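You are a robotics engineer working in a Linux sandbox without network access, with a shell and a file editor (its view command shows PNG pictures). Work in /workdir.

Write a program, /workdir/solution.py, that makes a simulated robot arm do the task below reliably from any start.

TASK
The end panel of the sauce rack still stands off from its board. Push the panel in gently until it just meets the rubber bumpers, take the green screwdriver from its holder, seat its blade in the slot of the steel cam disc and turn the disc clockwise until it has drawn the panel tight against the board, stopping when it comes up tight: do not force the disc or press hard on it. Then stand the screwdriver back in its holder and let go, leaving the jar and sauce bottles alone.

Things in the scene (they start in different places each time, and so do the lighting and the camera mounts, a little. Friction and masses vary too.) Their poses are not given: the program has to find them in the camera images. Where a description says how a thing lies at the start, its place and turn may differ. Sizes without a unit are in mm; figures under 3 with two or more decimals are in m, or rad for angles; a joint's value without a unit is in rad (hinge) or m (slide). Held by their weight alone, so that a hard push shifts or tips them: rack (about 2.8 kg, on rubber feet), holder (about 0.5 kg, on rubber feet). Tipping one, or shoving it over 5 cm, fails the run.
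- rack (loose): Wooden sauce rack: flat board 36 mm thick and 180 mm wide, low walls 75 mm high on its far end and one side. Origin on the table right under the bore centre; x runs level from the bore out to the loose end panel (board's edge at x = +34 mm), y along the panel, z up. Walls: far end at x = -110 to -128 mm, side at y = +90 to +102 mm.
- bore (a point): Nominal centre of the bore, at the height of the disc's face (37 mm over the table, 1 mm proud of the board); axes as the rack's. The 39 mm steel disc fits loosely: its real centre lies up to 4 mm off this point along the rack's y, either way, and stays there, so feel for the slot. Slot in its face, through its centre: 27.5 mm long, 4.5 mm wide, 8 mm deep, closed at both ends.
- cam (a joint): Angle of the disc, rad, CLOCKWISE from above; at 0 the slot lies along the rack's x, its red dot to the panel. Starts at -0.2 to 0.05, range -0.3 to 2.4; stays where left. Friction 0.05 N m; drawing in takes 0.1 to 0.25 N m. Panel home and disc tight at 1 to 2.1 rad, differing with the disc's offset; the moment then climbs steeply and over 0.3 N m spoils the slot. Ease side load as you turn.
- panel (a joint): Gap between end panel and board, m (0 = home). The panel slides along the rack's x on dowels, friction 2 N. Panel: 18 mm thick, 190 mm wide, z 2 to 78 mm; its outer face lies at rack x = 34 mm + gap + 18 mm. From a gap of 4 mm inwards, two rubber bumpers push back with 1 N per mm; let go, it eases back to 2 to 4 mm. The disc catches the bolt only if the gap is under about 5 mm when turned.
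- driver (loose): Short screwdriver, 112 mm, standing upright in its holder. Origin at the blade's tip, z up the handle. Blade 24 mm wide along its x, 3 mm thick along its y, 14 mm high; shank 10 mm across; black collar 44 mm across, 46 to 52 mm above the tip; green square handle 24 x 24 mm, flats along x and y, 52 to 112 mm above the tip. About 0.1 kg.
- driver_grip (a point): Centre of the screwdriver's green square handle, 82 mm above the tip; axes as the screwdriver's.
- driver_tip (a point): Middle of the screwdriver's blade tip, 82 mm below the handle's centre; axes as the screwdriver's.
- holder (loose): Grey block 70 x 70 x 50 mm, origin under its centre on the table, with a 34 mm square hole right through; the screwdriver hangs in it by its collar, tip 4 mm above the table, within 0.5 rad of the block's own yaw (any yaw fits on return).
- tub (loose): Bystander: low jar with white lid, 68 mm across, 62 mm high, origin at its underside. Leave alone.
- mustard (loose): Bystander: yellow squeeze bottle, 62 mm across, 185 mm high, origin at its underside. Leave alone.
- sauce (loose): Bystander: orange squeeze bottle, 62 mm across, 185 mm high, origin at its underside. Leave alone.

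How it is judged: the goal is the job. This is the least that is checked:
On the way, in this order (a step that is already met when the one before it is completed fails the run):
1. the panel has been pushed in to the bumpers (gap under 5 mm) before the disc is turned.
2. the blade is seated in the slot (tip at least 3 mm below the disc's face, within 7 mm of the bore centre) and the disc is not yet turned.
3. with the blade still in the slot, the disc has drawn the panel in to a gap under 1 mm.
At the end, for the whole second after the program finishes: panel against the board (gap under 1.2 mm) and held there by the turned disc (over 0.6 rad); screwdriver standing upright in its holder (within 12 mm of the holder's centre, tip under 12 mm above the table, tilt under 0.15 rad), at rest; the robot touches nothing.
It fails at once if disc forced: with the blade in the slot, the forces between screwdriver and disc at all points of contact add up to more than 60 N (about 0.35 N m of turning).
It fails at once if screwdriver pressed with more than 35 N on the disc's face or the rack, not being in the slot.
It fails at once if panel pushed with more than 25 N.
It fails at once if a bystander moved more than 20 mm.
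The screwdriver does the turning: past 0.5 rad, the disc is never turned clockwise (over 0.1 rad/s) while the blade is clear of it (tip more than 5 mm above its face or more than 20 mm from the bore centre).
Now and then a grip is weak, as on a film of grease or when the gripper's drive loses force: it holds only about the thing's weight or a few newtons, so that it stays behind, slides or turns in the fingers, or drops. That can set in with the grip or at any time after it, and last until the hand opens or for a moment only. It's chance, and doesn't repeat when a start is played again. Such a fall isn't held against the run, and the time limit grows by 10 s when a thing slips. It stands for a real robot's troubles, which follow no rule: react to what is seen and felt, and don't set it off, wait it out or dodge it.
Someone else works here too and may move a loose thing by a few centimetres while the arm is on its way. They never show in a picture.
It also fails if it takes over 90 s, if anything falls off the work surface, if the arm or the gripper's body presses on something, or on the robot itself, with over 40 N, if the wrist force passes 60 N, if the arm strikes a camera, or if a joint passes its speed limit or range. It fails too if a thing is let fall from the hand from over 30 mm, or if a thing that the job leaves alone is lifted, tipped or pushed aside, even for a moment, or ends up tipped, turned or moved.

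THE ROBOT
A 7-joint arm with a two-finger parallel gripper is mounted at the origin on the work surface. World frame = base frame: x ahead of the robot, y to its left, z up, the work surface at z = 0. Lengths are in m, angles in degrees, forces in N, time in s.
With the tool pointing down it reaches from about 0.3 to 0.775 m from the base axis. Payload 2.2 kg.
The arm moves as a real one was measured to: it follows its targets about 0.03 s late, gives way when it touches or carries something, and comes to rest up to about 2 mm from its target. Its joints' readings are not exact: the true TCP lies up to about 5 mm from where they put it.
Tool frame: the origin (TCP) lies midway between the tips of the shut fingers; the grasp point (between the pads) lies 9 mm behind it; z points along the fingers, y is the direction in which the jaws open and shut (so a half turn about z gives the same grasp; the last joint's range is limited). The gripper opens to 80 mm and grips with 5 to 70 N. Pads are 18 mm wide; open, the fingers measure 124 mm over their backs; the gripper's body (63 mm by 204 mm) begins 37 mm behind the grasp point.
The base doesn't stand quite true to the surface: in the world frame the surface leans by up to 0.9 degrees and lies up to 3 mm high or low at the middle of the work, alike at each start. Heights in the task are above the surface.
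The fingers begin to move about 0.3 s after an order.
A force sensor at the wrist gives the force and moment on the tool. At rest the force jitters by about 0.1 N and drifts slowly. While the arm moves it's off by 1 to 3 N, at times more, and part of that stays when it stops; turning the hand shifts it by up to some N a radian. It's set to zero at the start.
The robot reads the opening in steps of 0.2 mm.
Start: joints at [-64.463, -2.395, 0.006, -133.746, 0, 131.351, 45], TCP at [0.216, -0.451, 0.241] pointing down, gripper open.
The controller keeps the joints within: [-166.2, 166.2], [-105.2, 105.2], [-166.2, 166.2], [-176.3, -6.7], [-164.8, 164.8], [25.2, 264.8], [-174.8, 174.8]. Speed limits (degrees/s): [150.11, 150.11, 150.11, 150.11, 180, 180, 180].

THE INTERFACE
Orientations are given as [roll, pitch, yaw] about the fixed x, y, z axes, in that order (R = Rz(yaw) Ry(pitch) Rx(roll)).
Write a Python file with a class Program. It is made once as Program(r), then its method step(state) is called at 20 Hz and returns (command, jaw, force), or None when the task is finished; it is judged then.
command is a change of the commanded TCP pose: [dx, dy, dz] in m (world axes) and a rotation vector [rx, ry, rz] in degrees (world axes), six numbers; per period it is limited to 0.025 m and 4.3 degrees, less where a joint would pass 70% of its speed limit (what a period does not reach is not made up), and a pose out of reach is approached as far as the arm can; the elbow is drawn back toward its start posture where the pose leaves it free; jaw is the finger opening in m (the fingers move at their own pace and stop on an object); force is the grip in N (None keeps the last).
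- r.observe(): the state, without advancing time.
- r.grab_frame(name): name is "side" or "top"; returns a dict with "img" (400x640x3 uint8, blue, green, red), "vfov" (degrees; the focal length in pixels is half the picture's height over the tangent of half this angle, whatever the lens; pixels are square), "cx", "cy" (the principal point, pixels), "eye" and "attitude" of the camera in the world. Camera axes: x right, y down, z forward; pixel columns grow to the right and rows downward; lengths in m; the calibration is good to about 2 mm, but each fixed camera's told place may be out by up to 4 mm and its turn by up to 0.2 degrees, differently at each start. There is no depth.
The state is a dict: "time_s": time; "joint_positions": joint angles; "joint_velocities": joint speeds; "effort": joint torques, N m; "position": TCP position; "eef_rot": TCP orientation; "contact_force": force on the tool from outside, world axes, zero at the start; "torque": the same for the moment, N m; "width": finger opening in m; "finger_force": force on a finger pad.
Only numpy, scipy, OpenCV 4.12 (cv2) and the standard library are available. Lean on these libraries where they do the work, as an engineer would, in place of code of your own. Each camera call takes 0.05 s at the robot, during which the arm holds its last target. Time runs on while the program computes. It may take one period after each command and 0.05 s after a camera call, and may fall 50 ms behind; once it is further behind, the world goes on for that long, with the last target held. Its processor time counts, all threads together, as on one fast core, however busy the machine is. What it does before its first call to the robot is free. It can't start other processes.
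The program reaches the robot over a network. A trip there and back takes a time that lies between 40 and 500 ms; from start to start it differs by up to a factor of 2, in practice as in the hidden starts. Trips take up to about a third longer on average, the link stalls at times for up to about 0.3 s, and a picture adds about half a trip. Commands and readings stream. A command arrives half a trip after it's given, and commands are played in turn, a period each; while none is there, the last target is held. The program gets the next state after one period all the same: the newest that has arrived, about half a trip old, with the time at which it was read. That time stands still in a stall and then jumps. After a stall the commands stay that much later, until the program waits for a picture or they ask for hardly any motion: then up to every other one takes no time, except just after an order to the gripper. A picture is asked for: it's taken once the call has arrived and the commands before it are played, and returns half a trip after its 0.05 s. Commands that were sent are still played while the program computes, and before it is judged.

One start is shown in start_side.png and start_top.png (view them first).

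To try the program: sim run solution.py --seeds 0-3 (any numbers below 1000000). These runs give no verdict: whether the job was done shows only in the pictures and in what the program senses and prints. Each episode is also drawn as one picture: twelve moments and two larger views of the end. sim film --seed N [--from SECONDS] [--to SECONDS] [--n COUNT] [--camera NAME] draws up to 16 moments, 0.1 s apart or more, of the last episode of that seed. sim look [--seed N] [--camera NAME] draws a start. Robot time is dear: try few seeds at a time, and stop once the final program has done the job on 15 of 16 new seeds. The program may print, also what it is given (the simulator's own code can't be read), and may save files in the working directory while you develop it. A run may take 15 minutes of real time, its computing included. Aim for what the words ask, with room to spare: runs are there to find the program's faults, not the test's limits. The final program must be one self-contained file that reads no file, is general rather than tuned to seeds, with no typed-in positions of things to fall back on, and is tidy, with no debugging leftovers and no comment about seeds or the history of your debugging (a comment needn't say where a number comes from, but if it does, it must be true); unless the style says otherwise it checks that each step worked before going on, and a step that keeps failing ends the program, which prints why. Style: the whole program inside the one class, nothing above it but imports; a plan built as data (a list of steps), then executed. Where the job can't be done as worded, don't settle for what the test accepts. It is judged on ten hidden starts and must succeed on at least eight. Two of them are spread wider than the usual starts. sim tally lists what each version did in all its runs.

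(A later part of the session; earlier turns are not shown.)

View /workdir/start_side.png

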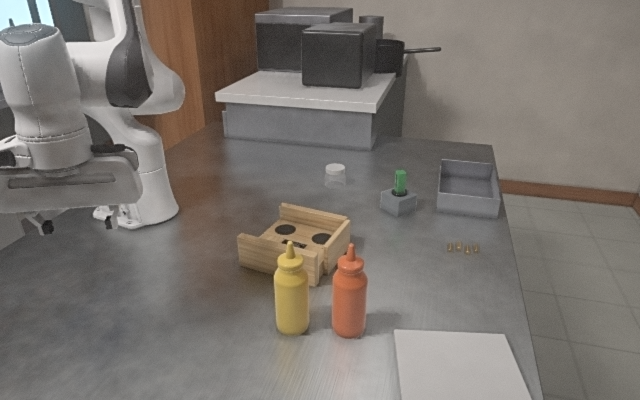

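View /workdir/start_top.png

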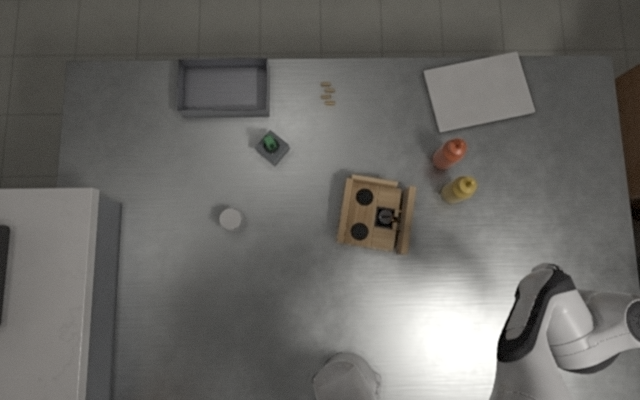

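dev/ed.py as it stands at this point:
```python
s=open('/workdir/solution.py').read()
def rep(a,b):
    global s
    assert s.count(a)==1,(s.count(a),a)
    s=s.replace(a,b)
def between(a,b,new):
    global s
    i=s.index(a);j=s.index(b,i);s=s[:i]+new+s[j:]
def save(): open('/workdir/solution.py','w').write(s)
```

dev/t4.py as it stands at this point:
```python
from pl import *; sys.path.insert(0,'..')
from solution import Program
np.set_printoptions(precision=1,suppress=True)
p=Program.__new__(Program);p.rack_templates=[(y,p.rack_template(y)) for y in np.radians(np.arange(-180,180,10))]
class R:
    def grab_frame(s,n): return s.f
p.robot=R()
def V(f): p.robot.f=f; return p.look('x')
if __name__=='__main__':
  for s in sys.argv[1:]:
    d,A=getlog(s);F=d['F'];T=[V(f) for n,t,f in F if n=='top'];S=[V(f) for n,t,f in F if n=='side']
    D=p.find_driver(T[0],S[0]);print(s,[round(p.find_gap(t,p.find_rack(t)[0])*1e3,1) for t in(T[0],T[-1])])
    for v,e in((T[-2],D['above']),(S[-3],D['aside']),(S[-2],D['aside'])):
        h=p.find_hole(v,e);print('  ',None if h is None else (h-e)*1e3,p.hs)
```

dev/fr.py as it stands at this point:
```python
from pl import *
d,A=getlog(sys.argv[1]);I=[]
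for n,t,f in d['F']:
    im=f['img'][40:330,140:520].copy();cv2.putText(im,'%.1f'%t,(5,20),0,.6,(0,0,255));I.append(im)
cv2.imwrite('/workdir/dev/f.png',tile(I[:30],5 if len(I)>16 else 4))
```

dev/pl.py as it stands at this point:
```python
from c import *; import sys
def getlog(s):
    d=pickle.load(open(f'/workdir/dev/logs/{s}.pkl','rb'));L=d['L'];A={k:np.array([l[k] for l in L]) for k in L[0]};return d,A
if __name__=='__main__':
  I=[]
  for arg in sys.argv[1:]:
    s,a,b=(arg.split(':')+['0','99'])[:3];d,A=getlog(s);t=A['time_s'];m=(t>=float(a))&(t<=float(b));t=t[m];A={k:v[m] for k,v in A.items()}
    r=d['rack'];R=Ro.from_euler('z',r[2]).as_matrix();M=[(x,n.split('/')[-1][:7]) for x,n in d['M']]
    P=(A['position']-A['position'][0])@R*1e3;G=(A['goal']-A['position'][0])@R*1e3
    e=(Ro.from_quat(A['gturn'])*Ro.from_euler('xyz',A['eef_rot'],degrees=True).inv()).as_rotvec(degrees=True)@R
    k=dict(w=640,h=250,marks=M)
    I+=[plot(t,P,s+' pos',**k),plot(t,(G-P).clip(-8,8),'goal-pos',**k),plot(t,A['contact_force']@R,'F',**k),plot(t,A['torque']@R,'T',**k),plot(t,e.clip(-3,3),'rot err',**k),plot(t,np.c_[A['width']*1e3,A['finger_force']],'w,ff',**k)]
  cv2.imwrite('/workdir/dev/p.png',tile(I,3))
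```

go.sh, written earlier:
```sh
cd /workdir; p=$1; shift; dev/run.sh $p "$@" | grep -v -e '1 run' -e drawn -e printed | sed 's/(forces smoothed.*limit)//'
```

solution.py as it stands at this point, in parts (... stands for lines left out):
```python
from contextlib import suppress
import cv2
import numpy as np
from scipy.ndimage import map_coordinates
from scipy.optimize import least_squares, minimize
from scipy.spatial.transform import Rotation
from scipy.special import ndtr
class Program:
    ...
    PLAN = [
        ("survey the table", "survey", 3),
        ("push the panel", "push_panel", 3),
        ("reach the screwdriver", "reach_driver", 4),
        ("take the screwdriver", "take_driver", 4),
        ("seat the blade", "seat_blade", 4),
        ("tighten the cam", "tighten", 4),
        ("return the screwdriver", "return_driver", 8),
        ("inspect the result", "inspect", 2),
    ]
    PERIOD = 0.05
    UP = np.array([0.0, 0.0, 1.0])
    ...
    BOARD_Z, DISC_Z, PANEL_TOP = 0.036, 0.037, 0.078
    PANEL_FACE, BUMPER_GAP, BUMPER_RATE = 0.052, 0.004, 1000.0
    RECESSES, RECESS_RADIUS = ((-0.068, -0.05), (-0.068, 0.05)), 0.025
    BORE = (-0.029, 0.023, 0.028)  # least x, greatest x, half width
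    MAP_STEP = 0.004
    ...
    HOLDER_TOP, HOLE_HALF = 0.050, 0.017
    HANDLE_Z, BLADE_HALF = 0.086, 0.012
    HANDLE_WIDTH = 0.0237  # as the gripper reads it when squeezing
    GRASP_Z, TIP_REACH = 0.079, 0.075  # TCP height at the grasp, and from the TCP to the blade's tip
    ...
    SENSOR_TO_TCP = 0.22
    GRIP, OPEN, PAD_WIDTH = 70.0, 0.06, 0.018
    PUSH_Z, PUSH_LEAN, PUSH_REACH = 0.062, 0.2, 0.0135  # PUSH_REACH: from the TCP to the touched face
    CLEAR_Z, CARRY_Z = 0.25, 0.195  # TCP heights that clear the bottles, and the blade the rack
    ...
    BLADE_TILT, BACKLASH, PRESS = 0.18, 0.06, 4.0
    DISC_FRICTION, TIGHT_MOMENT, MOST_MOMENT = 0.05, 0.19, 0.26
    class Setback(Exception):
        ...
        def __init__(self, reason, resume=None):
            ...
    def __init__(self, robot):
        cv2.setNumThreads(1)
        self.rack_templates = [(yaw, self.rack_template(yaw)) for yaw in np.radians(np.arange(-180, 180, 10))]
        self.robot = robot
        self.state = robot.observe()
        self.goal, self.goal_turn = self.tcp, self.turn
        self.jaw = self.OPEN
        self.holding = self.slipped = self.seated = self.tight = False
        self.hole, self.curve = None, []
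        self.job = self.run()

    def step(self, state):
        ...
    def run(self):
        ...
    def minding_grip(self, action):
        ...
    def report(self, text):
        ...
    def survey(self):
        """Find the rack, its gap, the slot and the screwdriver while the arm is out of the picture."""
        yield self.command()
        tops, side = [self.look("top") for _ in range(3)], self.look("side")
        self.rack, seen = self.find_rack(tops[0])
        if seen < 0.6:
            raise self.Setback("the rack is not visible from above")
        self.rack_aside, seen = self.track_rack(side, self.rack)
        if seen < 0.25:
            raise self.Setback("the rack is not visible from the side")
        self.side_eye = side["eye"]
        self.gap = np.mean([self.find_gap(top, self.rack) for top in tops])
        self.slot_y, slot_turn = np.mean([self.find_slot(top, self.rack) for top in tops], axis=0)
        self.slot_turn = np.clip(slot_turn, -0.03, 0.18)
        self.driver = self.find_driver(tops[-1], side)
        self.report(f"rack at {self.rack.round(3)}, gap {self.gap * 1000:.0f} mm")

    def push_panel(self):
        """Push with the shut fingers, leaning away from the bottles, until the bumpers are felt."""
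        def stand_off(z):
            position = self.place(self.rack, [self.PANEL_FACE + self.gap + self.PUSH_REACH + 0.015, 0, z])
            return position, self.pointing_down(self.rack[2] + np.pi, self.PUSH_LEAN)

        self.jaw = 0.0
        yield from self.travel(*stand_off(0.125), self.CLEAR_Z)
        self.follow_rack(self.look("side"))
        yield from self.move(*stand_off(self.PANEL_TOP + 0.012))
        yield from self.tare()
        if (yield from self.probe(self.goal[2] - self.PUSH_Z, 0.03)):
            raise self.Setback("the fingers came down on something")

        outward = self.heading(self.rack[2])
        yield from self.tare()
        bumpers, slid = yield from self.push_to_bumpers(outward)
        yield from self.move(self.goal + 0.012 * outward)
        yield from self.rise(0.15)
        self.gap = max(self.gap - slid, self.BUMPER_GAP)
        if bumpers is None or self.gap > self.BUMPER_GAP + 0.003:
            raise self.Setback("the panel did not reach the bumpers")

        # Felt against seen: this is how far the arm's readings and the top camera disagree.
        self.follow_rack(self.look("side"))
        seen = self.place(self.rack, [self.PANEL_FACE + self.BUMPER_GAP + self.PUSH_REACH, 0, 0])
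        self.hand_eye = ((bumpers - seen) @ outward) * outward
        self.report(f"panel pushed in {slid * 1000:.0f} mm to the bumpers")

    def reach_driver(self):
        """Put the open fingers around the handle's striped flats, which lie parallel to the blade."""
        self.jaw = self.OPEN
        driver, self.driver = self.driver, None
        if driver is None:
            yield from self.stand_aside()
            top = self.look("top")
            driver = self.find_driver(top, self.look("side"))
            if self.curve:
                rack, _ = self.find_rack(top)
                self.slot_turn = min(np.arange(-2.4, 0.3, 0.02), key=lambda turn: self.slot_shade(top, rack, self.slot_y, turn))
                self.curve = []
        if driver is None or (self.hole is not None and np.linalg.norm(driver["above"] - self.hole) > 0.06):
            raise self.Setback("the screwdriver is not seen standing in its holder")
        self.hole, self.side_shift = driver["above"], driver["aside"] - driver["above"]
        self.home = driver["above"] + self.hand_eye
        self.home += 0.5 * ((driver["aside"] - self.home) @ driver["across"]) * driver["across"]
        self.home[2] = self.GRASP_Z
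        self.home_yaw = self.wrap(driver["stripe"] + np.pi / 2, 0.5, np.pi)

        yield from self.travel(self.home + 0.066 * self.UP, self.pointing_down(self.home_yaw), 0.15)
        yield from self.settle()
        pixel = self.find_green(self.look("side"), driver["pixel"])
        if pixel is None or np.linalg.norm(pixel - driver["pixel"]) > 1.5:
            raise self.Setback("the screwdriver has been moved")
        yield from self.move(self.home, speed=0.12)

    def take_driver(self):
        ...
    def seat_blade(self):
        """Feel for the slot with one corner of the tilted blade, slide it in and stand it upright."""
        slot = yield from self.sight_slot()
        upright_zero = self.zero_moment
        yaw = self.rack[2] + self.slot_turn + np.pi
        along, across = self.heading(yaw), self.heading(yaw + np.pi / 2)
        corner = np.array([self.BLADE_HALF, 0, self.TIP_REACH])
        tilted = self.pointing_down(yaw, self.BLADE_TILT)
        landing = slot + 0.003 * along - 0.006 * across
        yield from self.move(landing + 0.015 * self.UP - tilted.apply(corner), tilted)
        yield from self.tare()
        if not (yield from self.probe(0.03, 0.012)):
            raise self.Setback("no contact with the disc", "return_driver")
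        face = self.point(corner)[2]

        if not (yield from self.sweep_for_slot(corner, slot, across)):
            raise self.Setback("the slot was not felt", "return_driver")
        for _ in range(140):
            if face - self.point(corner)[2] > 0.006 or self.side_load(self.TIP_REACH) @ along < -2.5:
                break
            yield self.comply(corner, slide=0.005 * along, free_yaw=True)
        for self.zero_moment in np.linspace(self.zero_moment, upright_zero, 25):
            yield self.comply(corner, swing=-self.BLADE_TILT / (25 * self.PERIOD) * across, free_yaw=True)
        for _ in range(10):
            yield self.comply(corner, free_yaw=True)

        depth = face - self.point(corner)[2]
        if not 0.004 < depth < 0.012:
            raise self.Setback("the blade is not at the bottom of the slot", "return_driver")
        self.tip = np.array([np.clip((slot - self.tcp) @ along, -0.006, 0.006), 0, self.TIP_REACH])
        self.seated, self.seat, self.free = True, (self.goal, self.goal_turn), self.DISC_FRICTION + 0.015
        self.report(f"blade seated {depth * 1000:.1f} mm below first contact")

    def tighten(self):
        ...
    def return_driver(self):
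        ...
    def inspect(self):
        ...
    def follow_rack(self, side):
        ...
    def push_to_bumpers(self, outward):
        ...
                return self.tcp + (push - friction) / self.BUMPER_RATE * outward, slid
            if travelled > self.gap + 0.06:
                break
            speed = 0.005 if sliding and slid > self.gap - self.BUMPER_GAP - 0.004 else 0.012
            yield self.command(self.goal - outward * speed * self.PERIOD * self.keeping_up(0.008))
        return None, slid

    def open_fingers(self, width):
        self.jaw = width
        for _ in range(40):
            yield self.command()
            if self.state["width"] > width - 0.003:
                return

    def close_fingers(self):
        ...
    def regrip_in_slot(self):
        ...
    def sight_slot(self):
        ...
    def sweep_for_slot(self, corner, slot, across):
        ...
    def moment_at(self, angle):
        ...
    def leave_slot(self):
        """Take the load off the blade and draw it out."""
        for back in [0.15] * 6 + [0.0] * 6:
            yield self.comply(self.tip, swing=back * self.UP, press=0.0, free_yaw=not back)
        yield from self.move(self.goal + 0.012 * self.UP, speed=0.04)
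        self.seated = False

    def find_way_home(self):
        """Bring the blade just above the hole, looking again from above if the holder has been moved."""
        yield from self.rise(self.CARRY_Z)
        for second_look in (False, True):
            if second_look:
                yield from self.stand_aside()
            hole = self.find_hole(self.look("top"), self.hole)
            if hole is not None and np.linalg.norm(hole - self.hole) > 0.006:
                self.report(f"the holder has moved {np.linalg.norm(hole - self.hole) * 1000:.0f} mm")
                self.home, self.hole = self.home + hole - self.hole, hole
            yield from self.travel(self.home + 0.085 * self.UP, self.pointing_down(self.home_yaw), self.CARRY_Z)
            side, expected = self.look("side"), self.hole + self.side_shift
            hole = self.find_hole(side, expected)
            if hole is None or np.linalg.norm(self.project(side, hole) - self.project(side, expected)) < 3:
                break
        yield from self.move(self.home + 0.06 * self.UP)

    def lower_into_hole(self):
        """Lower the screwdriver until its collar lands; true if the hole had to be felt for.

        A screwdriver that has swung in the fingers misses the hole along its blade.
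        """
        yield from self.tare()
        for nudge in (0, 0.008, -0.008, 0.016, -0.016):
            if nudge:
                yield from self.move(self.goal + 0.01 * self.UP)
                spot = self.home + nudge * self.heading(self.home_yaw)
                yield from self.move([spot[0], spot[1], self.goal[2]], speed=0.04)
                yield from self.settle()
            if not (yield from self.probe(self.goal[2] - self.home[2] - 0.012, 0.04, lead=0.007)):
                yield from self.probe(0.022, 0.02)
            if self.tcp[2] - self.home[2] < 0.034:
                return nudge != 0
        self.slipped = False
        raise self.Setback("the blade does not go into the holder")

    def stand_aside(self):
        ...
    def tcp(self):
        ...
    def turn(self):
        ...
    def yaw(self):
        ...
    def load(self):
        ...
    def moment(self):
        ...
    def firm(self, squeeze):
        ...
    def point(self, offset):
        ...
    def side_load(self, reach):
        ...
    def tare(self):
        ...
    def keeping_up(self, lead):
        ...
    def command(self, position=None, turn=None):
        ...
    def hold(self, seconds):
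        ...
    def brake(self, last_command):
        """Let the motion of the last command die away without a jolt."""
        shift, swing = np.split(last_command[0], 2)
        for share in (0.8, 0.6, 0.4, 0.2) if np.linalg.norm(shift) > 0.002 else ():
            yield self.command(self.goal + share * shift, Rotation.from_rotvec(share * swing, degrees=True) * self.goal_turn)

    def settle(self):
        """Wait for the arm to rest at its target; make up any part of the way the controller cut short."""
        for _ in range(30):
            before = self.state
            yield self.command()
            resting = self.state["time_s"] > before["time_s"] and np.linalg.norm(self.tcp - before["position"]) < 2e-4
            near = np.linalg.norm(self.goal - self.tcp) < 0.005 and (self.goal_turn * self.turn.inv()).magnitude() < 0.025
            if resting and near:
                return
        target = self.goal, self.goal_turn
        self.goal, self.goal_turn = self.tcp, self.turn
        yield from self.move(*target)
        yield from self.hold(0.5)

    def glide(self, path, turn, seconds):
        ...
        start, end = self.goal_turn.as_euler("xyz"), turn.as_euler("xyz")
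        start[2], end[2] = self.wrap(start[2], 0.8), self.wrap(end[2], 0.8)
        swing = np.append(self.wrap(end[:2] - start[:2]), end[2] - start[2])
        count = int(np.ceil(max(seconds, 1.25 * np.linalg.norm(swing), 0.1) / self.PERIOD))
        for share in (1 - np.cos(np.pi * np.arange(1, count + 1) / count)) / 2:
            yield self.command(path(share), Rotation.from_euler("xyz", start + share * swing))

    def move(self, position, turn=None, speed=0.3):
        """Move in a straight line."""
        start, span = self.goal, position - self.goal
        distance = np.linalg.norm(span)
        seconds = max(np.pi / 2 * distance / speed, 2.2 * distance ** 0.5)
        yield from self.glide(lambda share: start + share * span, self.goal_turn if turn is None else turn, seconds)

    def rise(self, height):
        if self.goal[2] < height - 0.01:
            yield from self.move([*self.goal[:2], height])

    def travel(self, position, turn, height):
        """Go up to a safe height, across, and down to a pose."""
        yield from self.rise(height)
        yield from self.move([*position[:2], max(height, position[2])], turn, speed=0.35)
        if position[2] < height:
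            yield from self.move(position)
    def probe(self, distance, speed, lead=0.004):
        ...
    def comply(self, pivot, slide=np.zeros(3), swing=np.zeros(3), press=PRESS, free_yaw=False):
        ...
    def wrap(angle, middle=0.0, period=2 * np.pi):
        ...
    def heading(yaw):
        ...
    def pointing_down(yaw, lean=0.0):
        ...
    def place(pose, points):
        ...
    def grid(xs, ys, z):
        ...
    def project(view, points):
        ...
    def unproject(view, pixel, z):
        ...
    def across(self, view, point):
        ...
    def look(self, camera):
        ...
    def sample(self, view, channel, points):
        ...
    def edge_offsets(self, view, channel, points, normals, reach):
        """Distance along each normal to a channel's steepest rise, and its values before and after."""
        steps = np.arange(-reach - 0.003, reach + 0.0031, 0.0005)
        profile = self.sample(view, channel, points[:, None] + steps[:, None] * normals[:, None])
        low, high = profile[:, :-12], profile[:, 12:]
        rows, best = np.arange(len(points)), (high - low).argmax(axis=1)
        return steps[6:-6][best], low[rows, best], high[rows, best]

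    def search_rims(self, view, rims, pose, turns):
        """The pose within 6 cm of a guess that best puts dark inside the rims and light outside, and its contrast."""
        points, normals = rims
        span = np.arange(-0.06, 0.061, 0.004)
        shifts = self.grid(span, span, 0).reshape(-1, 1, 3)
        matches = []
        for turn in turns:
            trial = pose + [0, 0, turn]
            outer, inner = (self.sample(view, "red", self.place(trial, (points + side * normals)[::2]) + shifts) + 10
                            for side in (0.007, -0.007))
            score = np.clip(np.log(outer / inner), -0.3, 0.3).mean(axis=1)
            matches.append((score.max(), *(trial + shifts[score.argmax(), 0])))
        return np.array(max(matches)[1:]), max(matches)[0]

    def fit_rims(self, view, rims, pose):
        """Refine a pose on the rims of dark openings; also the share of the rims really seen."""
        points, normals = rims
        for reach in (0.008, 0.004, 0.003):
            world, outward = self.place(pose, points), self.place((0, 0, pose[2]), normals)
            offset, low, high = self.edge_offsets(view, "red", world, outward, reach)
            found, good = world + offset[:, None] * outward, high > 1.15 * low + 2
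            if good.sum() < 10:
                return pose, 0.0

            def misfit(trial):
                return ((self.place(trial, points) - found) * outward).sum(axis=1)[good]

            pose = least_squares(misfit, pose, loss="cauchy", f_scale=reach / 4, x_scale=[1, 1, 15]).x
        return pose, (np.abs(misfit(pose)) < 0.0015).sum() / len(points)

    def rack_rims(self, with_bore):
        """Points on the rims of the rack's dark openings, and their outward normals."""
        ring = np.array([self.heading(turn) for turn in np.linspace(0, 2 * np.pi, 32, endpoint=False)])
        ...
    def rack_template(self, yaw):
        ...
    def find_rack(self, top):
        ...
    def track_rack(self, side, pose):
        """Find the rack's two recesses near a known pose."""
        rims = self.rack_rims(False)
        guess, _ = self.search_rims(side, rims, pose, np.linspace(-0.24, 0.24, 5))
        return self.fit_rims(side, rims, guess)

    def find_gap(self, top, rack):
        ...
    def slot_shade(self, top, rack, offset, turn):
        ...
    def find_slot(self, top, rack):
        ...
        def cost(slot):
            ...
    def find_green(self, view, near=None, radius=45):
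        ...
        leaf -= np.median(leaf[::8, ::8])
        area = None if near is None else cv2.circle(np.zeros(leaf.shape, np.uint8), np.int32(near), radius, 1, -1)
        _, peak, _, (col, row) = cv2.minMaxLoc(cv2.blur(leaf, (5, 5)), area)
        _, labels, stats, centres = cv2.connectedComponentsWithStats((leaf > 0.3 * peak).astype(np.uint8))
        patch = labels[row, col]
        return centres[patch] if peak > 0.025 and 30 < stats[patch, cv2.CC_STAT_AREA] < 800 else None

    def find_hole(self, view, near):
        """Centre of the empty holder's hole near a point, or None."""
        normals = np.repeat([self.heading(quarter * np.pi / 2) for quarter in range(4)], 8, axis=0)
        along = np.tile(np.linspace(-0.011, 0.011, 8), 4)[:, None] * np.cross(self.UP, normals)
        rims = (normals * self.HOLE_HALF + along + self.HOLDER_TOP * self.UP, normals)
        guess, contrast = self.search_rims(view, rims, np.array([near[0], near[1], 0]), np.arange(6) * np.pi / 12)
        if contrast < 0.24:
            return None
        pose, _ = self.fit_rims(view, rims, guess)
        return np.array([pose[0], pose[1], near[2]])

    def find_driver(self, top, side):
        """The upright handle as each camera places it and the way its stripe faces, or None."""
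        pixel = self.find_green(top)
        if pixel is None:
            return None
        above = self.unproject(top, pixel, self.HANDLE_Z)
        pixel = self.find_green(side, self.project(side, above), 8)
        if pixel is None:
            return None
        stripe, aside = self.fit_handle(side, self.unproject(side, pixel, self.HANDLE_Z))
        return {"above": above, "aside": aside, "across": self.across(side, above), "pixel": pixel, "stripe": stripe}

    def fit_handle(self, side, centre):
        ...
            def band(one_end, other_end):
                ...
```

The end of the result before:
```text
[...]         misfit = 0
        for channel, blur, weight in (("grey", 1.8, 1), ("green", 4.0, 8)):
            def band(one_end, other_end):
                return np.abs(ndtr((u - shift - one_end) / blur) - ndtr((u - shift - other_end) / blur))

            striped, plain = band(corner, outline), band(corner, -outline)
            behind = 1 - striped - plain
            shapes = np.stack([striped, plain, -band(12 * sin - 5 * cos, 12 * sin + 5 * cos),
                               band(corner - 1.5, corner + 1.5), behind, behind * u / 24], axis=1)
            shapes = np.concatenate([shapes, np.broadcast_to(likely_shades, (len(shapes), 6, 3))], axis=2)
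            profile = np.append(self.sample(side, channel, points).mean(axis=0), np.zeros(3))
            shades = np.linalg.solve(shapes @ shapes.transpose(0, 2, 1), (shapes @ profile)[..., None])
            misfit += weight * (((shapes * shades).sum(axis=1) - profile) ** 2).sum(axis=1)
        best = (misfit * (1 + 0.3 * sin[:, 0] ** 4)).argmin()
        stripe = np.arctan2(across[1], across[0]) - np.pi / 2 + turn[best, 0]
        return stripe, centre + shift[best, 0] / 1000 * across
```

```bash
cd /workdir; python3 - <<'E'
import sys;sys.path.insert(0,'dev')
from ed import *
rep('''        self.rack_aside, seen = self.track_rack(side, self.rack)
        if seen < 0.25:
            raise self.Setback("the rack is not visible from the side")
        self.side_eye = side["eye"]
''','''        aside, seen = self.track_rack(side, self.rack)
        self.rack_aside, self.side_eye = aside if seen > 0.25 else self.rack, side["eye"]
''')
rep('''        self.gap = max(self.gap - slid, self.BUMPER_GAP)
        if bumpers is None or self.gap > self.BUMPER_GAP + 0.003:
            raise self.Setback("the panel did not reach the bumpers")

        # Felt against seen: this is how far the arm's readings and the top camera disagree.
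        self.follow_rack(self.look("side"))
''','''        self.follow_rack(self.look("side"))
        if bumpers is None or self.gap - slid > self.BUMPER_GAP + 0.002:
            yield from self.stand_aside()
            top = self.look("top")
            self.gap = self.find_gap(top, self.find_rack(top)[0])
            if bumpers is None or self.gap > self.BUMPER_GAP + 0.0005:
                raise self.Setback("the panel did not reach the bumpers")

        # Felt against seen: this is how far the arm's readings and the top camera disagree.
''')
rep('''                self.slot_turn = min(np.arange(-2.4, 0.3, 0.02), key=lambda turn: self.slot_shade(top, rack, self.slot_y, turn))
''','''                turns = np.arange(-2.4, 0.3, 0.02)
                self.slot_turn = min(turns, key=lambda turn: self.slot_shade(top, rack, self.slot_y, turn))
''')
rep('''        for self.zero_moment in np.linspace(self.zero_moment, upright_zero, 25):
''','''        for zero in np.linspace(self.zero_moment, upright_zero, 25):
            self.zero_moment = zero  # the sensor's zero changes with the hand's tilt
''')
between('    def glide','    def rise','''    def move(self, position, turn=None, speed=0.3):
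        """Move in a straight line with a smooth start and stop, turning the way the wrist's range allows."""
        start, span = self.goal, position - self.goal
        first, last = self.goal_turn.as_euler("xyz"), (self.goal_turn if turn is None else turn).as_euler("xyz")
        swing = np.append(self.wrap(last[:2] - first[:2]), self.wrap(last[2], 0.8) - self.wrap(first[2], 0.8))
        distance = np.linalg.norm(span)
        seconds = max(np.pi / 2 * distance / speed, 2.2 * distance ** 0.5, 1.25 * np.linalg.norm(swing), 0.1)
        count = int(np.ceil(seconds / self.PERIOD))
        for share in (1 - np.cos(np.pi * np.arange(1, count + 1) / count)) / 2:
            yield self.command(start + share * span, Rotation.from_euler("xyz", first + share * swing))

''')
rep('''            matches.append((score.max(), *(trial''','''            matches.append((score.max() - 0.1 * abs(turn) * turn_cost, *(trial''')
rep('0.1 * abs(turn) * turn_cost','turn_cost * abs(turn)')
rep('def search_rims(self, view, rims, pose, turns):','def search_rims(self, view, rims, pose, turns, turn_cost=0.0):')
rep('np.linspace(-0.24, 0.24, 5))','np.linspace(-0.24, 0.24, 5), turn_cost=0.15)')
rep('''            def misfit(trial):
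                return ((self.place(trial, points) - found) * outward).sum(axis=1)[good]
''','''            def misfit(trial):
                off_rim = ((self.place(trial, points) - found) * outward).sum(axis=1)[good]
                return np.append(off_rim, 0.01 * (trial[2] - pose[2]))  # one round rim alone leaves the yaw open
''')
rep('''        return pose, (np.abs(misfit(pose)) < 0.0015).sum() / len(points)''','''        return pose, (np.abs(misfit(pose)[:-1]) < 0.0015).sum() / len(points)''')
rep('''        for share in (0.8, 0.6, 0.4, 0.2) if np.linalg.norm(shift) > 0.002 else ():
            yield self.command(self.goal + share * shift, Rotation.from_rotvec(share * swing, degrees=True) * self.goal_turn)
''','''        if np.linalg.norm(shift) > 0.002:
            for share in (0.8, 0.6, 0.4, 0.2):
                turn = Rotation.from_rotvec(share * swing, degrees=True) * self.goal_turn
                yield self.command(self.goal + share * shift, turn)
''')
rep('''            near = np.linalg.norm(self.goal - self.tcp) < 0.005 and (self.goal_turn * self.turn.inv()).magnitude() < 0.025
            if resting and near:''','''            aligned = (self.goal_turn * self.turn.inv()).magnitude() < 0.025
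            if resting and aligned and np.linalg.norm(self.goal - self.tcp) < 0.005:''')
rep('''        self.hole, self.curve = None, []
''','''        self.hole = None  # the holder's hole as seen from above
        self.curve = []  # (angle, moment) since the blade was seated
''')
rep('''    def open_fingers(self, width):
''','''    def open_fingers(self, width):
        """Open the fingers and wait until they have got there."""
''')
save()
E
awk 'length>120{print FILENAME": "FNR}' solution.py
cd dev; python3 - <<'E'
from t4 import *
for s in (5,10,12,13,14,15,16,17,20,23,25,26):
    d,A=getlog(s);T=[V(f) for n,t,f in d['F'] if n=='top'];S=[V(f) for n,t,f in d['F'] if n=='side'];r,_=p.find_rack(T[0]);a,q=p.track_rack(S[0],r)
    print(s,(a-r)*[1e3,1e3,57],'%.2f'%q,end=' | ')
    for v in S[1:5]: b,q=p.track_rack(v,a);print((b-a)*[1e3,1e3,57],'%.2f'%q,end=' ')
    print()
E
cd ..; sim run solution.py --seeds 100-107 | sed 's/(forces smoothed.*limit)//' | grep -v printed
```

```text
5 [1.7 2.1 1.5] 0.97 | [ 0.  -0.7  0.4] 0.67 [-0.3  0.  -0.1] 0.92 [-0.1 -0.1 -0. ] 0.95 [-0.2 -0.  -0.1] 0.97 
10 [-1.5  7.8  0.8] 0.81 | [ 0.1 -0.1 -0. ] 0.67 [-0.5 -0.1 -0.4] 0.84 [ 0.  -0.1 -0. ] 0.83 [-0.1  0.1 -0.2] 0.77 
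12 [-3.9 -2.3  1.5] 0.84 | [-0.9  0.4 -0.5] 0.61 [-0.2 -0.1  0. ] 0.81 [-0.2 -0.3 -0. ] 0.83 [-0.1 -0.  -0.2] 0.75 
13 [-4.   1.3  1.1] 0.91 | [-17.1 -26.7   0.2] 0.70 [-17.5 -26.4   0. ] 0.84 [-17.3 -26.5   0. ] 0.86 [-17.4 -26.4  -0. ] 0.89 
14 [  3.4 -12.5   0.9] 0.81 | [-0.4  0.2 -0.3] 0.81 [ 0.3 -0.3  0.1] 0.83 [-0.3  0.  -0.3] 0.83 [ 0.5 -0.5  0.4] 0.80 
15 [ 1.9 -5.1  0.8] 0.69 | [-0.  -0.2  0.2] 0.66 [-0.1 -0.  -0. ] 0.72 [-0.1  0.   0.1] 0.72 [-0.2  0.2 -0.1] 0.69 
16 [ 2.3 -1.5  1.1] 0.92 | [19.6 -2.9  0.1] 0.64 [19.8 -3.   0.1] 0.83 [19.2 -2.9 -0.1] 0.84 [19.6 -3.   0.2] 0.84 
17 [ 4.4 -6.2  1.3] 0.94 | [-0.5 -0.4 -0.2] 0.70 [ 0.  0. -0.] 0.88 [-0.5 -0.2 -0.4] 0.92 [-0.3 -0.3 -0.3] 0.89 
20 [ 2.5 -4.6  1.2] 0.97 | [-21.1  14.9  -0.1] 0.75 [-21.3  15.   -0.1] 0.89 [-21.1  15.2   0. ] 0.91 [-21.3  15.1  -0.1] 0.91 
23 [-3.1 -4.2  1.5] 0.78 | [20.4 16.9 -0.4] 0.75 [20.2 17.  -0.4] 0.77 [20.6 17.  -0.2] 0.77 [20.1 17.4 -0.6] 0.75 
25 [5.3 5.2 0.2] 0.88 | [ 0.3 -0.   0.2] 0.61 [-0.2  0.2 -0.2] 0.81 [ 0.3 -0.   0.2] 0.83 [-0.1  0.1 -0.1] 0.78 
26 [ 6.  -2.8  1.2] 0.84 | [-0.  -0.1 -0. ] 0.86 [0.1 0.1 0.1] 0.78 [-0.1 -0.  -0.1] 0.80 [-0.1  0.1 -0.1] 0.80 
seed 100: ran (61.76 s, 0.07 s of it while the program computed)
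  peaks : {'wrist_N': 8.93, 'joint_speed': 0.62}
    [  0.0 s] rack at [ 0.517 -0.104 -1.847], gap 21 mm
    [ 12.7 s] panel pushed in 19 mm to the bumpers
    [ 17.3 s] gripping again: 23.8 mm, 12 N
    [ 18.8 s] screwdriver gripped
    [ 20.9 s] seat the blade: the grip has gone weak
    [ 27.1 s] return the screwdriver: the screwdriver was set down for a fresh grip
    [ 28.1 s] screwdriver gripped
    [ 39.7 s] blade seated 7.8 mm below first contact
    [ 47.9 s] disc tight at 1.79 rad and 0.20 N m
    [ 60.0 s] gap seen -0.5 mm, screwdriver 2.8 mm from the holder's centre
    [ 60.0 s] done
seed 101: ran (49.88 s, 0.07 s of it while the program computed)
  peaks : {'wrist_N': 4.55, 'joint_speed': 0.51}
    [  0.0 s] rack at [ 0.607 -0.045 -1.519], gap 21 mm
    [ 12.2 s] panel pushed in 19 mm to the bumpers
    [ 17.2 s] screwdriver gripped
    [ 29.5 s] blade seated 8.2 mm below first contact
    [ 37.4 s] disc tight at 1.77 rad and 0.19 N m
    [ 48.3 s] gap seen -1.0 mm, screwdriver 2.2 mm from the holder's centre
    [ 48.3 s] done
seed 102: ran (48.9 s, 0.07 s of it while the program computed)
  peaks : {'wrist_N': 7.69, 'joint_speed': 0.5}; upsets: ['rack was moved 26 mm at 4.5 s']
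    [  0.0 s] rack at [ 0.572 -0.056 -1.687], gap 18 mm
    [  4.9 s] the rack has moved 26 mm
    [ 12.2 s] panel pushed in 16 mm to the bumpers
    [ 17.0 s] screwdriver gripped
    [ 29.9 s] blade seated 7.5 mm below first contact
    [ 36.4 s] disc tight at 1.47 rad and 0.19 N m
    [ 47.1 s] gap seen -0.5 mm, screwdriver 0.9 mm from the holder's centre
    [ 47.1 s] done
seed 103: ran (51.62 s, 0.07 s of it while the program computed)
  peaks : {'wrist_N': 8.17, 'joint_speed': 0.51}; upsets: ['rack was moved 18 mm at 4.1 s']
    [  0.0 s] rack at [ 0.545 -0.077 -1.355], gap 16 mm
    [  5.1 s] the rack has moved 18 mm
    [ 12.9 s] panel pushed in 14 mm to the bumpers
    [ 18.6 s] screwdriver gripped
    [ 32.0 s] blade seated 7.7 mm below first contact
    [ 38.0 s] disc tight at 1.37 rad and 0.19 N m
    [ 49.8 s] gap seen -1.0 mm, screwdriver 4.1 mm from the holder's centre
    [ 49.8 s] done
seed 104: ran (49.53 s, 0.06 s of it while the program computed)
  peaks : {'wrist_N': 10.31, 'joint_speed': 0.63}
    [  0.0 s] rack at [ 0.533  0.016 -1.796], gap 17 mm
    [ 11.3 s] panel pushed in 15 mm to the bumpers
    [ 15.9 s] screwdriver gripped
    [ 28.8 s] blade seated 8.6 mm below first contact
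    [ 37.0 s] disc tight at 1.77 rad and 0.19 N m
    [ 47.8 s] gap seen -1.0 mm, screwdriver 2.2 mm from the holder's centre
    [ 47.8 s] done
seed 105: ran (51.67 s, 0.07 s of it while the program computed)
  peaks : {'wrist_N': 7.9, 'joint_speed': 0.48}; upsets: ['rack was moved 29 mm at 4.8 s']
    [  0.0 s] rack at [ 0.568 -0.003 -1.568], gap 14 mm
    [  5.0 s] the rack has moved 28 mm
    [ 11.9 s] panel pushed in 12 mm to the bumpers
    [ 16.9 s] screwdriver gripped
    [ 30.3 s] blade seated 7.8 mm below first contact
    [ 38.0 s] disc tight at 1.73 rad and 0.20 N m
    [ 49.9 s] gap seen -0.5 mm, screwdriver 1.9 mm from the holder's centre
    [ 49.9 s] done
seed 106: ran (66.13 s, 0.07 s of it while the program computed)
  peaks : {'wrist_N': 12.17, 'joint_speed': 0.58}
    [  0.0 s] rack at [ 0.65  -0.11  -1.595], gap 12 mm
    [ 11.6 s] panel pushed in 9 mm to the bumpers
    [ 17.2 s] screwdriver gripped
    [ 29.9 s] blade seated 7.7 mm below first contact
    [ 37.8 s] disc tight at 1.79 rad and 0.20 N m
    [ 39.5 s] the holder has moved 23 mm
    [ 64.0 s] inspect the result: the screwdriver is not seen standing in its holder
    [ 64.5 s] inspect the result: the screwdriver is not seen standing in its holder
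    [ 64.5 s] giving up: could not inspect the result
seed 107: ran (48.83 s, 0.06 s of it while the program computed)
  peaks : {'wrist_N': 8.38, 'joint_speed': 0.59}
    [  0.0 s] rack at [ 0.652 -0.032 -1.43 ], gap 22 mm
    [ 13.5 s] panel pushed in 20 mm to the bumpers
    [ 18.3 s] screwdriver gripped
    [ 30.2 s] blade seated 8.3 mm below first contact
    [ 35.9 s] disc tight at 1.36 rad and 0.19 N m
    [ 47.1 s] gap seen -0.5 mm, screwdriver 1.9 mm from the holder's centre
    [ 47.1 s] done
seed 100 drawn, picture: /workdir/pics/film_60_100.png
seed 101 drawn, picture: /workdir/pics/film_60_101.png
seed 102 drawn, picture: /workdir/pics/film_60_102.png
seed 103 drawn, picture: /workdir/pics/film_60_103.png
seed 104 drawn, picture: /workdir/pics/film_60_104.png
seed 105 drawn, picture: /workdir/pics/film_60_105.png
seed 106 drawn, picture: /workdir/pics/film_60_106.png
seed 107 drawn, picture: /workdir/pics/film_60_107.png
8 run
```

View /workdir/pics/film_60_106.png

```bash
cd /workdir; dev/go.sh solution.py 106; cd dev; python3 fr.py 106; python3 pl.py 106:38:62
```

View /workdir/dev/f.png

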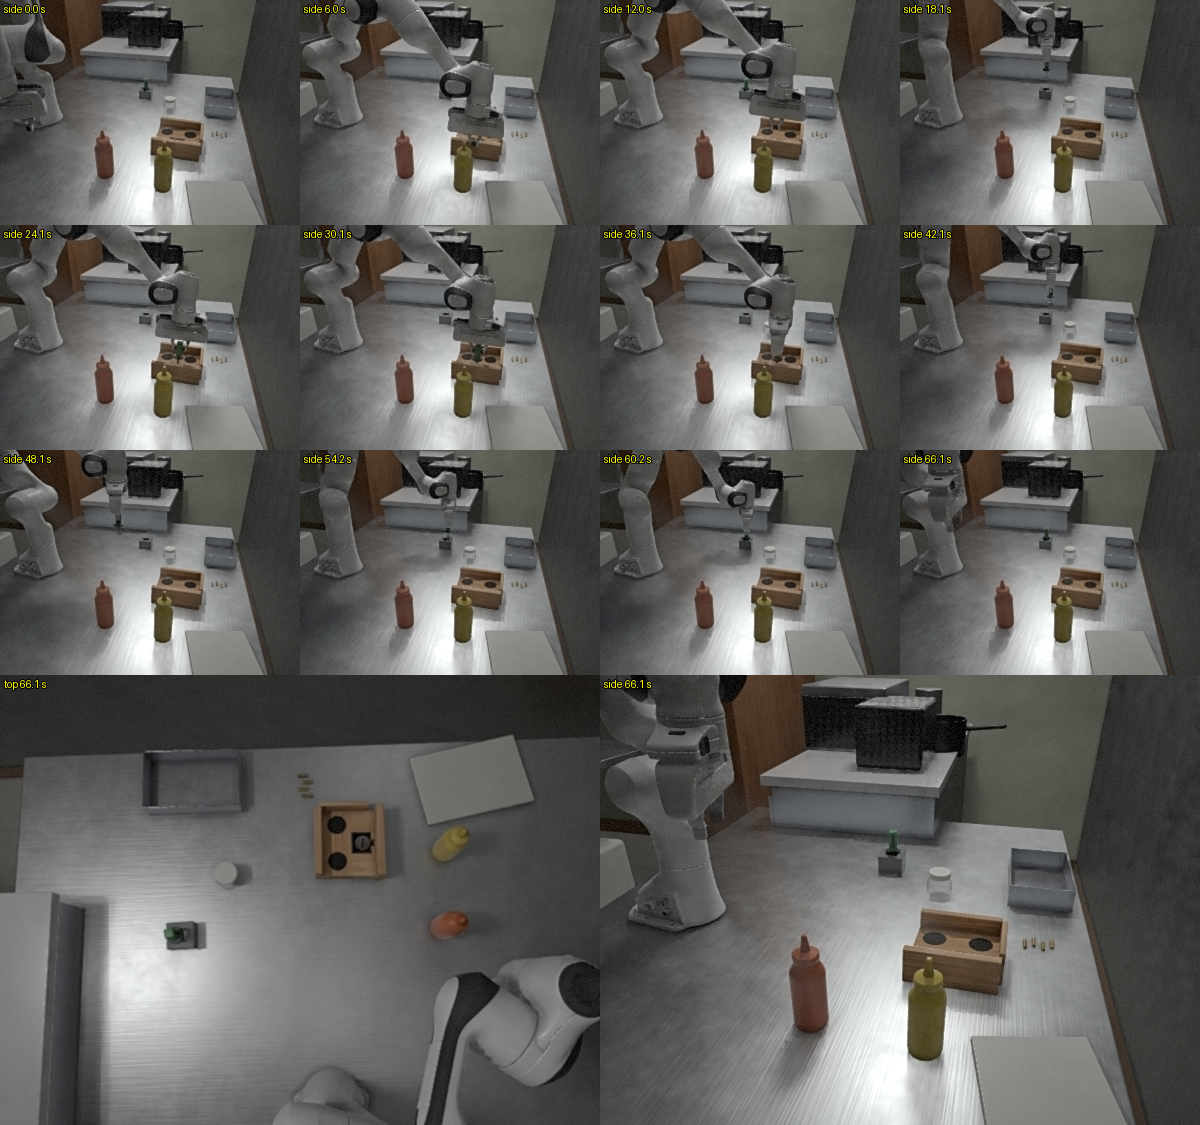

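```text
seed 106: ran (66.13 s, 0.07 s of it while the program computed)
  peaks : {'wrist_N': 12.17, 'joint_speed': 0.58}
    [  0.0 s] rack at [ 0.65  -0.11  -1.595], gap 12 mm
    [ 11.6 s] panel pushed in 9 mm to the bumpers
    [ 17.2 s] screwdriver gripped
    [ 29.9 s] blade seated 7.7 mm below first contact
    [ 37.8 s] disc tight at 1.79 rad and 0.20 N m
    [ 39.5 s] the holder has moved 23 mm
    [ 64.0 s] inspect the result: the screwdriver is not seen standing in its holder
    [ 64.5 s] inspect the result: the screwdriver is not seen standing in its holder
    [ 64.5 s] giving up: could not inspect the result
```

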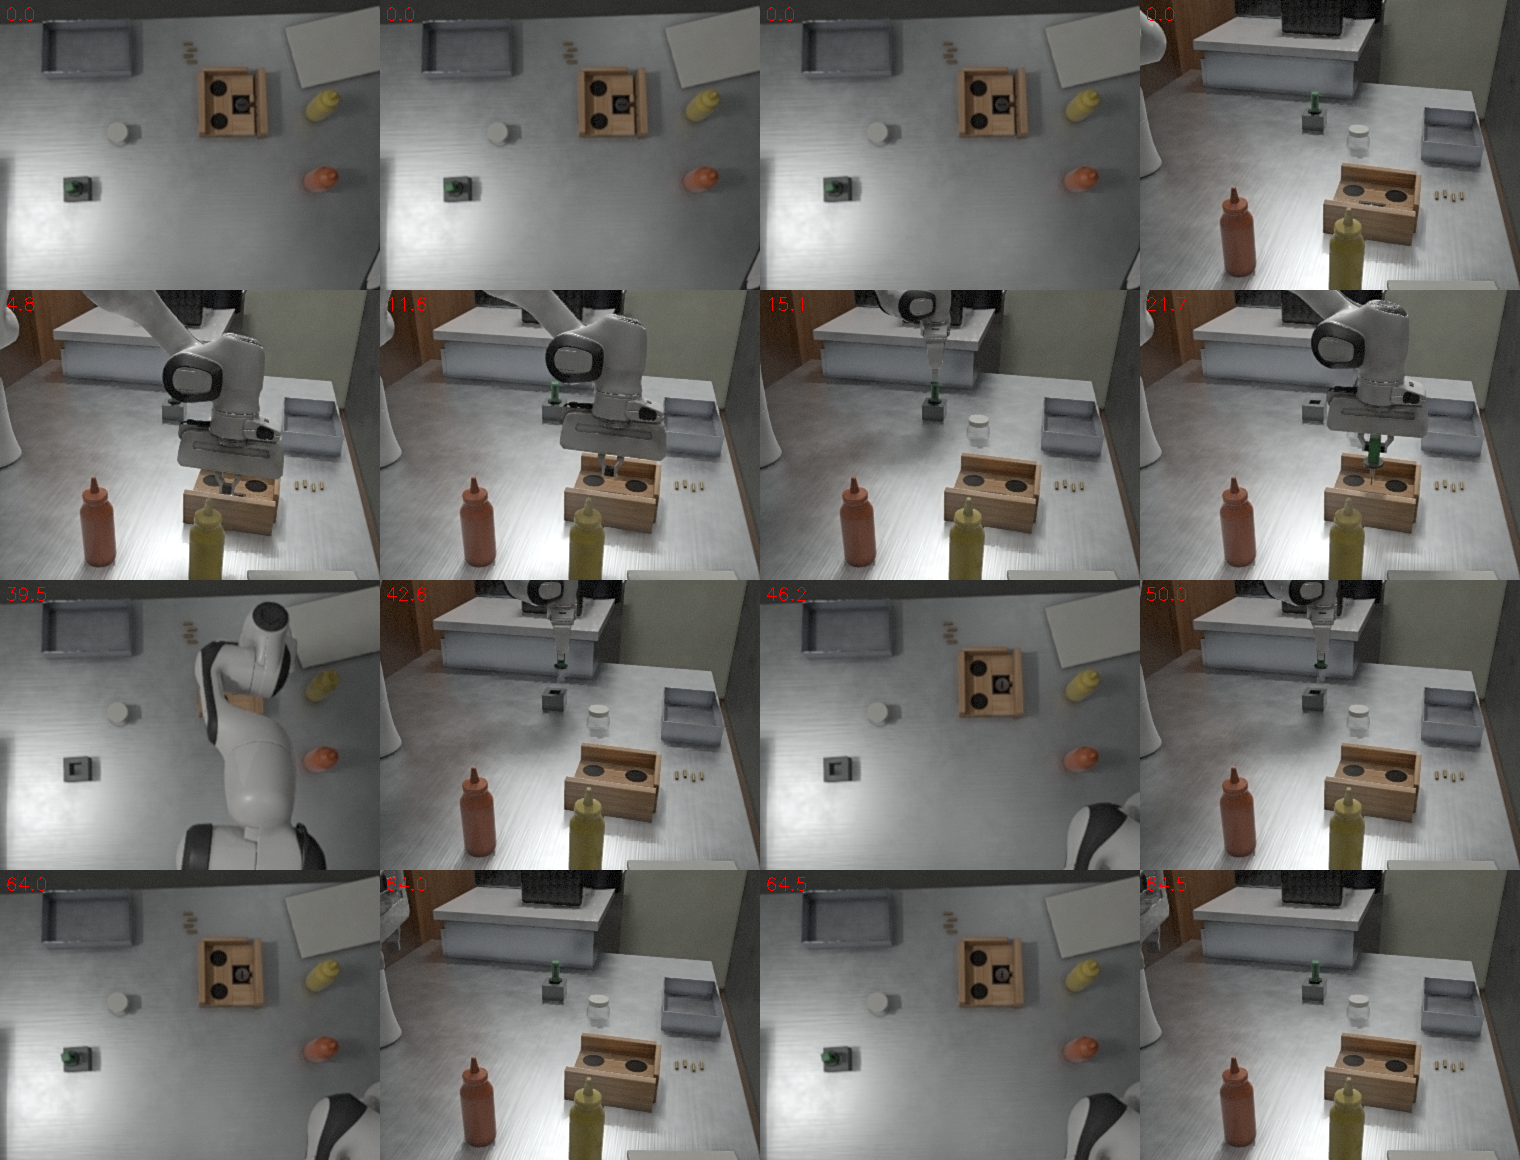

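```bash
cd /workdir; python3 - <<'E'
import sys;sys.path.insert(0,'dev')
from ed import *
rep('''    def find_hole(self, view, near):
        """Centre of the empty holder's hole near a point, or None."""''','''    def holder_map(self, top, channel, centre, reach):
        """Map of a channel at the height of the holder's top, in 2 mm steps, `reach` steps each way."""
        span = np.arange(-reach, reach + 1) * 0.002
        return self.sample(top, channel, self.grid(centre[0] + span, centre[1] + span, self.HOLDER_TOP))

    def holder_likeness(self, top, centre):
        """How the holder looks from above, and a mask that leaves out the screwdriver standing in it."""
        radius = np.hypot(*np.mgrid[-25:26, -25:26]) * 0.002
        mask = (radius > 0.026) & (radius < 0.051) & (self.holder_map(top, "leaf", centre, 25) < 0.025)
        return self.holder_map(top, "grey", centre, 25), mask.astype(np.float32)

    def track_holder(self, top, likeness, near):
        """Centre of the holder within 6 cm of a point, or None."""
        look, mask = likeness
        match = cv2.matchTemplate(self.holder_map(top, "grey", near, 55), look, cv2.TM_CCOEFF_NORMED, mask=mask)
        _, score, _, (col, row) = cv2.minMaxLoc(np.nan_to_num(match, posinf=0, neginf=0))
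        self.sc=score
        return near + np.array([col - 30, row - 30, 0]) * 0.002 if score > 0.7 else None

    def find_hole(self, view, near):
        """Centre of the empty holder's hole near a point, or None; from the side it shows dark."""''')
rep('''        return {"above": above, "aside": aside, "across": self.across(side, above), "pixel": pixel, "stripe": stripe}''','''        return {"above": above, "aside": aside, "across": self.across(side, above), "pixel": pixel,
                "stripe": stripe, "holder": self.holder_likeness(top, above)}''')
rep('''        self.hole, self.side_shift = driver["above"], driver["aside"] - driver["above"]
''','''        self.hole, self.holder, self.side_shift = driver["above"], driver["holder"], driver["aside"] - driver["above"]
''')
rep('hole = self.find_hole(self.look("top"), self.hole)','hole = self.track_holder(self.look("top"), self.holder, self.hole)')
rep('hole - self.hole) > 0.006','hole - self.hole) > 0.005')
save()
E
cd dev; python3 - <<'E'
from t4 import *
import glob
for s in sorted(int(x[5:-4]) for x in glob.glob('logs/*.pkl')):
    d,A=getlog(s);T=[V(f) for n,t,f in d['F'] if n=='top'];S=[V(f) for n,t,f in d['F'] if n=='side'];D=p.find_driver(T[0],S[0]);print(s,end=' ')
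    for v in T[-3:]:
        h=p.track_holder(v,D['holder'],D['above']+[.02,-.024,0]);print(None if h is None else (h-D['above'])[:2]*1e3,'%.2f'%p.sc,end=' | ')
    print()
E
```

```text
0 [0. 0.] 1.00 | [0. 0.] 0.93 | [0. 0.] 0.99 | 
1 [0. 0.] 0.99 | [2. 2.] 0.86 | [0. 0.] 0.98 | 
2 [0. 0.] 1.00 | [0. 0.] 0.95 | [0. 0.] 1.00 | 
3 [0. 0.] 1.00 | [0. 0.] 0.98 | [0. 0.] 1.00 | 
4 [0. 0.] 1.00 | [0. 0.] 0.98 | [-2.  0.] 0.98 | 
5 [0. 0.] 1.00 | [0. 0.] 0.95 | [0. 0.] 0.99 | 
6 [0. 0.] 0.99 | [0. 0.] 0.90 | [0. 0.] 0.99 | 
7 [0. 0.] 1.00 | [0. 0.] 0.99 | [0. 0.] 1.00 | 
8 [0. 0.] 0.99 | [2. 0.] 0.83 | [0. 0.] 0.93 | 
9 [0. 0.] 0.99 | [-14.  32.] 0.80 | [0. 0.] 0.98 | 
10 [0. 0.] 0.99 | [0. 0.] 0.85 | [0. 0.] 0.99 | 
11 [0. 0.] 0.99 | [0. 2.] 0.85 | [-2.  0.] 0.89 | 
12 [0. 0.] 0.96 | [0. 0.] 0.95 | [0. 0.] 0.99 | 
13 [0. 0.] 1.00 | [0. 0.] 0.97 | [0. 0.] 1.00 | 
14 [0. 0.] 1.00 | [0. 0.] 0.94 | [0. 0.] 0.99 | 
15 [0. 0.] 1.00 | [ 0. -4.] 0.85 | [0. 0.] 0.99 | 
16 [0. 0.] 1.00 | [ 0. -8.] 0.81 | [0. 0.] 0.99 | 
17 [0. 0.] 1.00 | [0. 0.] 0.98 | [0. 0.] 1.00 | 
20 [0. 0.] 0.99 | [2. 4.] 0.81 | [0. 2.] 0.93 | 
21 [0. 0.] 1.00 | [0. 0.] 0.96 | [0. 0.] 1.00 | 
22 [0. 0.] 1.00 | [0. 0.] 1.00 | [0. 0.] 0.97 | 
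23 [0. 0.] 1.00 | [0. 0.] 0.95 | [0. 0.] 0.99 | 
25 [0. 0.] 0.99 | [2. 0.] 0.93 | [0. 0.] 0.99 | 
26 [0. 0.] 0.99 | [2. 0.] 0.91 | [0. 0.] 0.98 | 
106 [0. 0.] 0.99 | [0. 2.] 0.98 | [0. 2.] 0.98 |
```

```bash
cd /workdir; python3 - <<'E'
import sys;sys.path.insert(0,'dev')
from ed import *
rep('        self.sc=score\n','')
between('    def find_way_home','    def lower_into_hole','''    def find_way_home(self):
        """Bring the blade just above the hole; look again from above unless the hole is seen where it was."""
        upright = self.pointing_down(self.home_yaw)
        yield from self.travel(self.home + 0.085 * self.UP, upright, self.CARRY_Z)
        side, expected = self.look("side"), self.hole + self.side_shift
        hole = self.find_hole(side, expected)
        if hole is None or np.linalg.norm(self.project(side, hole) - self.project(side, expected)) > 3:
            yield from self.stand_aside()
            hole = self.track_holder(self.look("top"), self.holder, self.hole)
            if hole is None:
                self.report("the holder is not recognised; feeling for it where it was")
            else:
                self.report(f"the holder is {np.linalg.norm(hole - self.hole) * 1000:.0f} mm from where it was")
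                self.home, self.hole = self.home + hole - self.hole, hole
            yield from self.travel(self.home + 0.085 * self.UP, upright, self.CARRY_Z)
        yield from self.move(self.home + 0.06 * self.UP)

''')
save()
E
awk 'length>120{print FILENAME": "FNR}' solution.py; sim run solution.py --seeds 200-207 | sed 's/(forces smoothed.*limit)//' | grep -v printed
```

```text
seed 200: ran (49.19 s, 0.07 s of it while the program computed)
  peaks : {'wrist_N': 7.2, 'joint_speed': 0.55}
    [  0.0 s] rack at [ 0.583 -0.013 -1.761], gap 15 mm
    [ 11.7 s] panel pushed in 12 mm to the bumpers
    [ 16.9 s] screwdriver gripped
    [ 30.5 s] blade seated 7.7 mm below first contact
    [ 36.2 s] disc tight at 1.42 rad and 0.20 N m
    [ 47.6 s] gap seen -0.0 mm, screwdriver 2.2 mm from the holder's centre
    [ 47.6 s] done
seed 201: ran (54.69 s, 0.07 s of it while the program computed)
  peaks : {'wrist_N': 9.54, 'joint_speed': 0.5}
    [  0.0 s] rack at [ 0.527  0.054 -1.514], gap 18 mm
    [ 13.1 s] panel pushed in 16 mm to the bumpers
    [ 18.8 s] screwdriver gripped
    [ 32.5 s] blade seated 7.2 mm below first contact
    [ 42.0 s] disc tight at 2.07 rad and 0.19 N m
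    [ 52.9 s] gap seen -1.5 mm, screwdriver 1.6 mm from the holder's centre
    [ 52.9 s] done
seed 202: ran (50.77 s, 0.06 s of it while the program computed)
  peaks : {'wrist_N': 7.42, 'joint_speed': 0.5}
    [  0.0 s] rack at [ 0.521  0.031 -1.458], gap 18 mm
    [ 12.2 s] panel pushed in 16 mm to the bumpers
    [ 17.0 s] screwdriver gripped
    [ 30.2 s] blade seated 7.7 mm below first contact
    [ 39.0 s] disc tight at 1.85 rad and 0.20 N m
    [ 49.1 s] gap seen -0.5 mm, screwdriver 0.6 mm from the holder's centre
    [ 49.1 s] done
seed 203: ran (55.03 s, 0.07 s of it while the program computed)
  peaks : {'wrist_N': 6.8, 'joint_speed': 0.59}; upsets: ['rack was moved 23 mm at 4.6 s']
    [  0.0 s] rack at [ 0.516 -0.084 -1.722], gap 16 mm
    [  4.7 s] the rack has moved 23 mm
    [ 11.3 s] panel pushed in 14 mm to the bumpers
    [ 16.3 s] gripping again: 23.8 mm, 17 N
    [ 17.9 s] gripping again: 23.8 mm, 31 N
    [ 19.7 s] screwdriver gripped
    [ 32.3 s] blade seated 7.9 mm below first contact
    [ 42.1 s] disc tight at 2.03 rad and 0.19 N m
    [ 53.4 s] gap seen -0.5 mm, screwdriver 0.3 mm from the holder's centre
    [ 53.4 s] done
seed 204: ran (51.9 s, 0.06 s of it while the program computed)
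  peaks : {'wrist_N': 7.13, 'joint_speed': 0.55}
    [  0.0 s] rack at [ 0.556  0.039 -1.733], gap 21 mm
    [ 12.3 s] panel pushed in 19 mm to the bumpers
    [ 17.2 s] screwdriver gripped
    [ 30.6 s] blade seated 7.4 mm below first contact
    [ 40.2 s] disc tight at 2.04 rad and 0.19 N m
    [ 50.2 s] gap seen -0.5 mm, screwdriver 1.3 mm from the holder's centre
    [ 50.2 s] done
seed 205: ran (58.03 s, 0.06 s of it while the program computed)
  peaks : {'wrist_N': 6.68, 'joint_speed': 0.55}; upsets: ['rack was moved 21 mm at 4.6 s']
    [  0.0 s] rack at [ 0.598 -0.042 -1.755], gap 23 mm
    [  4.8 s] the rack has moved 21 mm
    [ 12.6 s] panel pushed in 21 mm to the bumpers
    [ 18.2 s] gripping again: 25.2 mm, 63 N
    [ 19.8 s] screwdriver gripped
    [ 33.0 s] blade seated 7.5 mm below first contact
    [ 43.3 s] disc tight at 2.12 rad and 0.20 N m
    [ 56.0 s] gap seen -0.5 mm, screwdriver 1.4 mm from the holder's centre
    [ 56.0 s] done
seed 206: ran (49.21 s, 0.07 s of it while the program computed)
  peaks : {'wrist_N': 6.2, 'joint_speed': 0.61}; upsets: ['rack was moved 22 mm at 4.7 s']
    [  0.0 s] rack at [ 0.495  0.029 -1.678], gap 19 mm
    [  4.8 s] the rack has moved 22 mm
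    [ 12.6 s] panel pushed in 18 mm to the bumpers
    [ 17.1 s] screwdriver gripped
    [ 29.4 s] blade seated 7.9 mm below first contact
    [ 37.2 s] disc tight at 1.74 rad and 0.21 N m
    [ 47.5 s] gap seen -1.0 mm, screwdriver 1.0 mm from the holder's centre
    [ 47.5 s] done
seed 207: ran (51.26 s, 0.07 s of it while the program computed)
  peaks : {'wrist_N': 5.72, 'joint_speed': 0.5}; upsets: ['rack was moved 16 mm at 3.3 s']
    [  0.0 s] rack at [ 0.538 -0.109 -1.528], gap 16 mm
    [  5.0 s] the rack has moved 17 mm
    [ 12.2 s] panel pushed in 15 mm to the bumpers
    [ 18.3 s] screwdriver gripped
    [ 32.0 s] blade seated 8.0 mm below first contact
    [ 38.0 s] disc tight at 1.50 rad and 0.20 N m
    [ 49.6 s] gap seen -1.5 mm, screwdriver 5.6 mm from the holder's centre
    [ 49.6 s] done
seed 200 drawn, picture: /workdir/pics/film_69_200.png
seed 201 drawn, picture: /workdir/pics/film_69_201.png
seed 202 drawn, picture: /workdir/pics/film_69_202.png
seed 203 drawn, picture: /workdir/pics/film_69_203.png
seed 204 drawn, picture: /workdir/pics/film_69_204.png
seed 205 drawn, picture: /workdir/pics/film_69_205.png
seed 206 drawn, picture: /workdir/pics/film_69_206.png
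seed 207 drawn, picture: /workdir/pics/film_69_207.png
8 run
```

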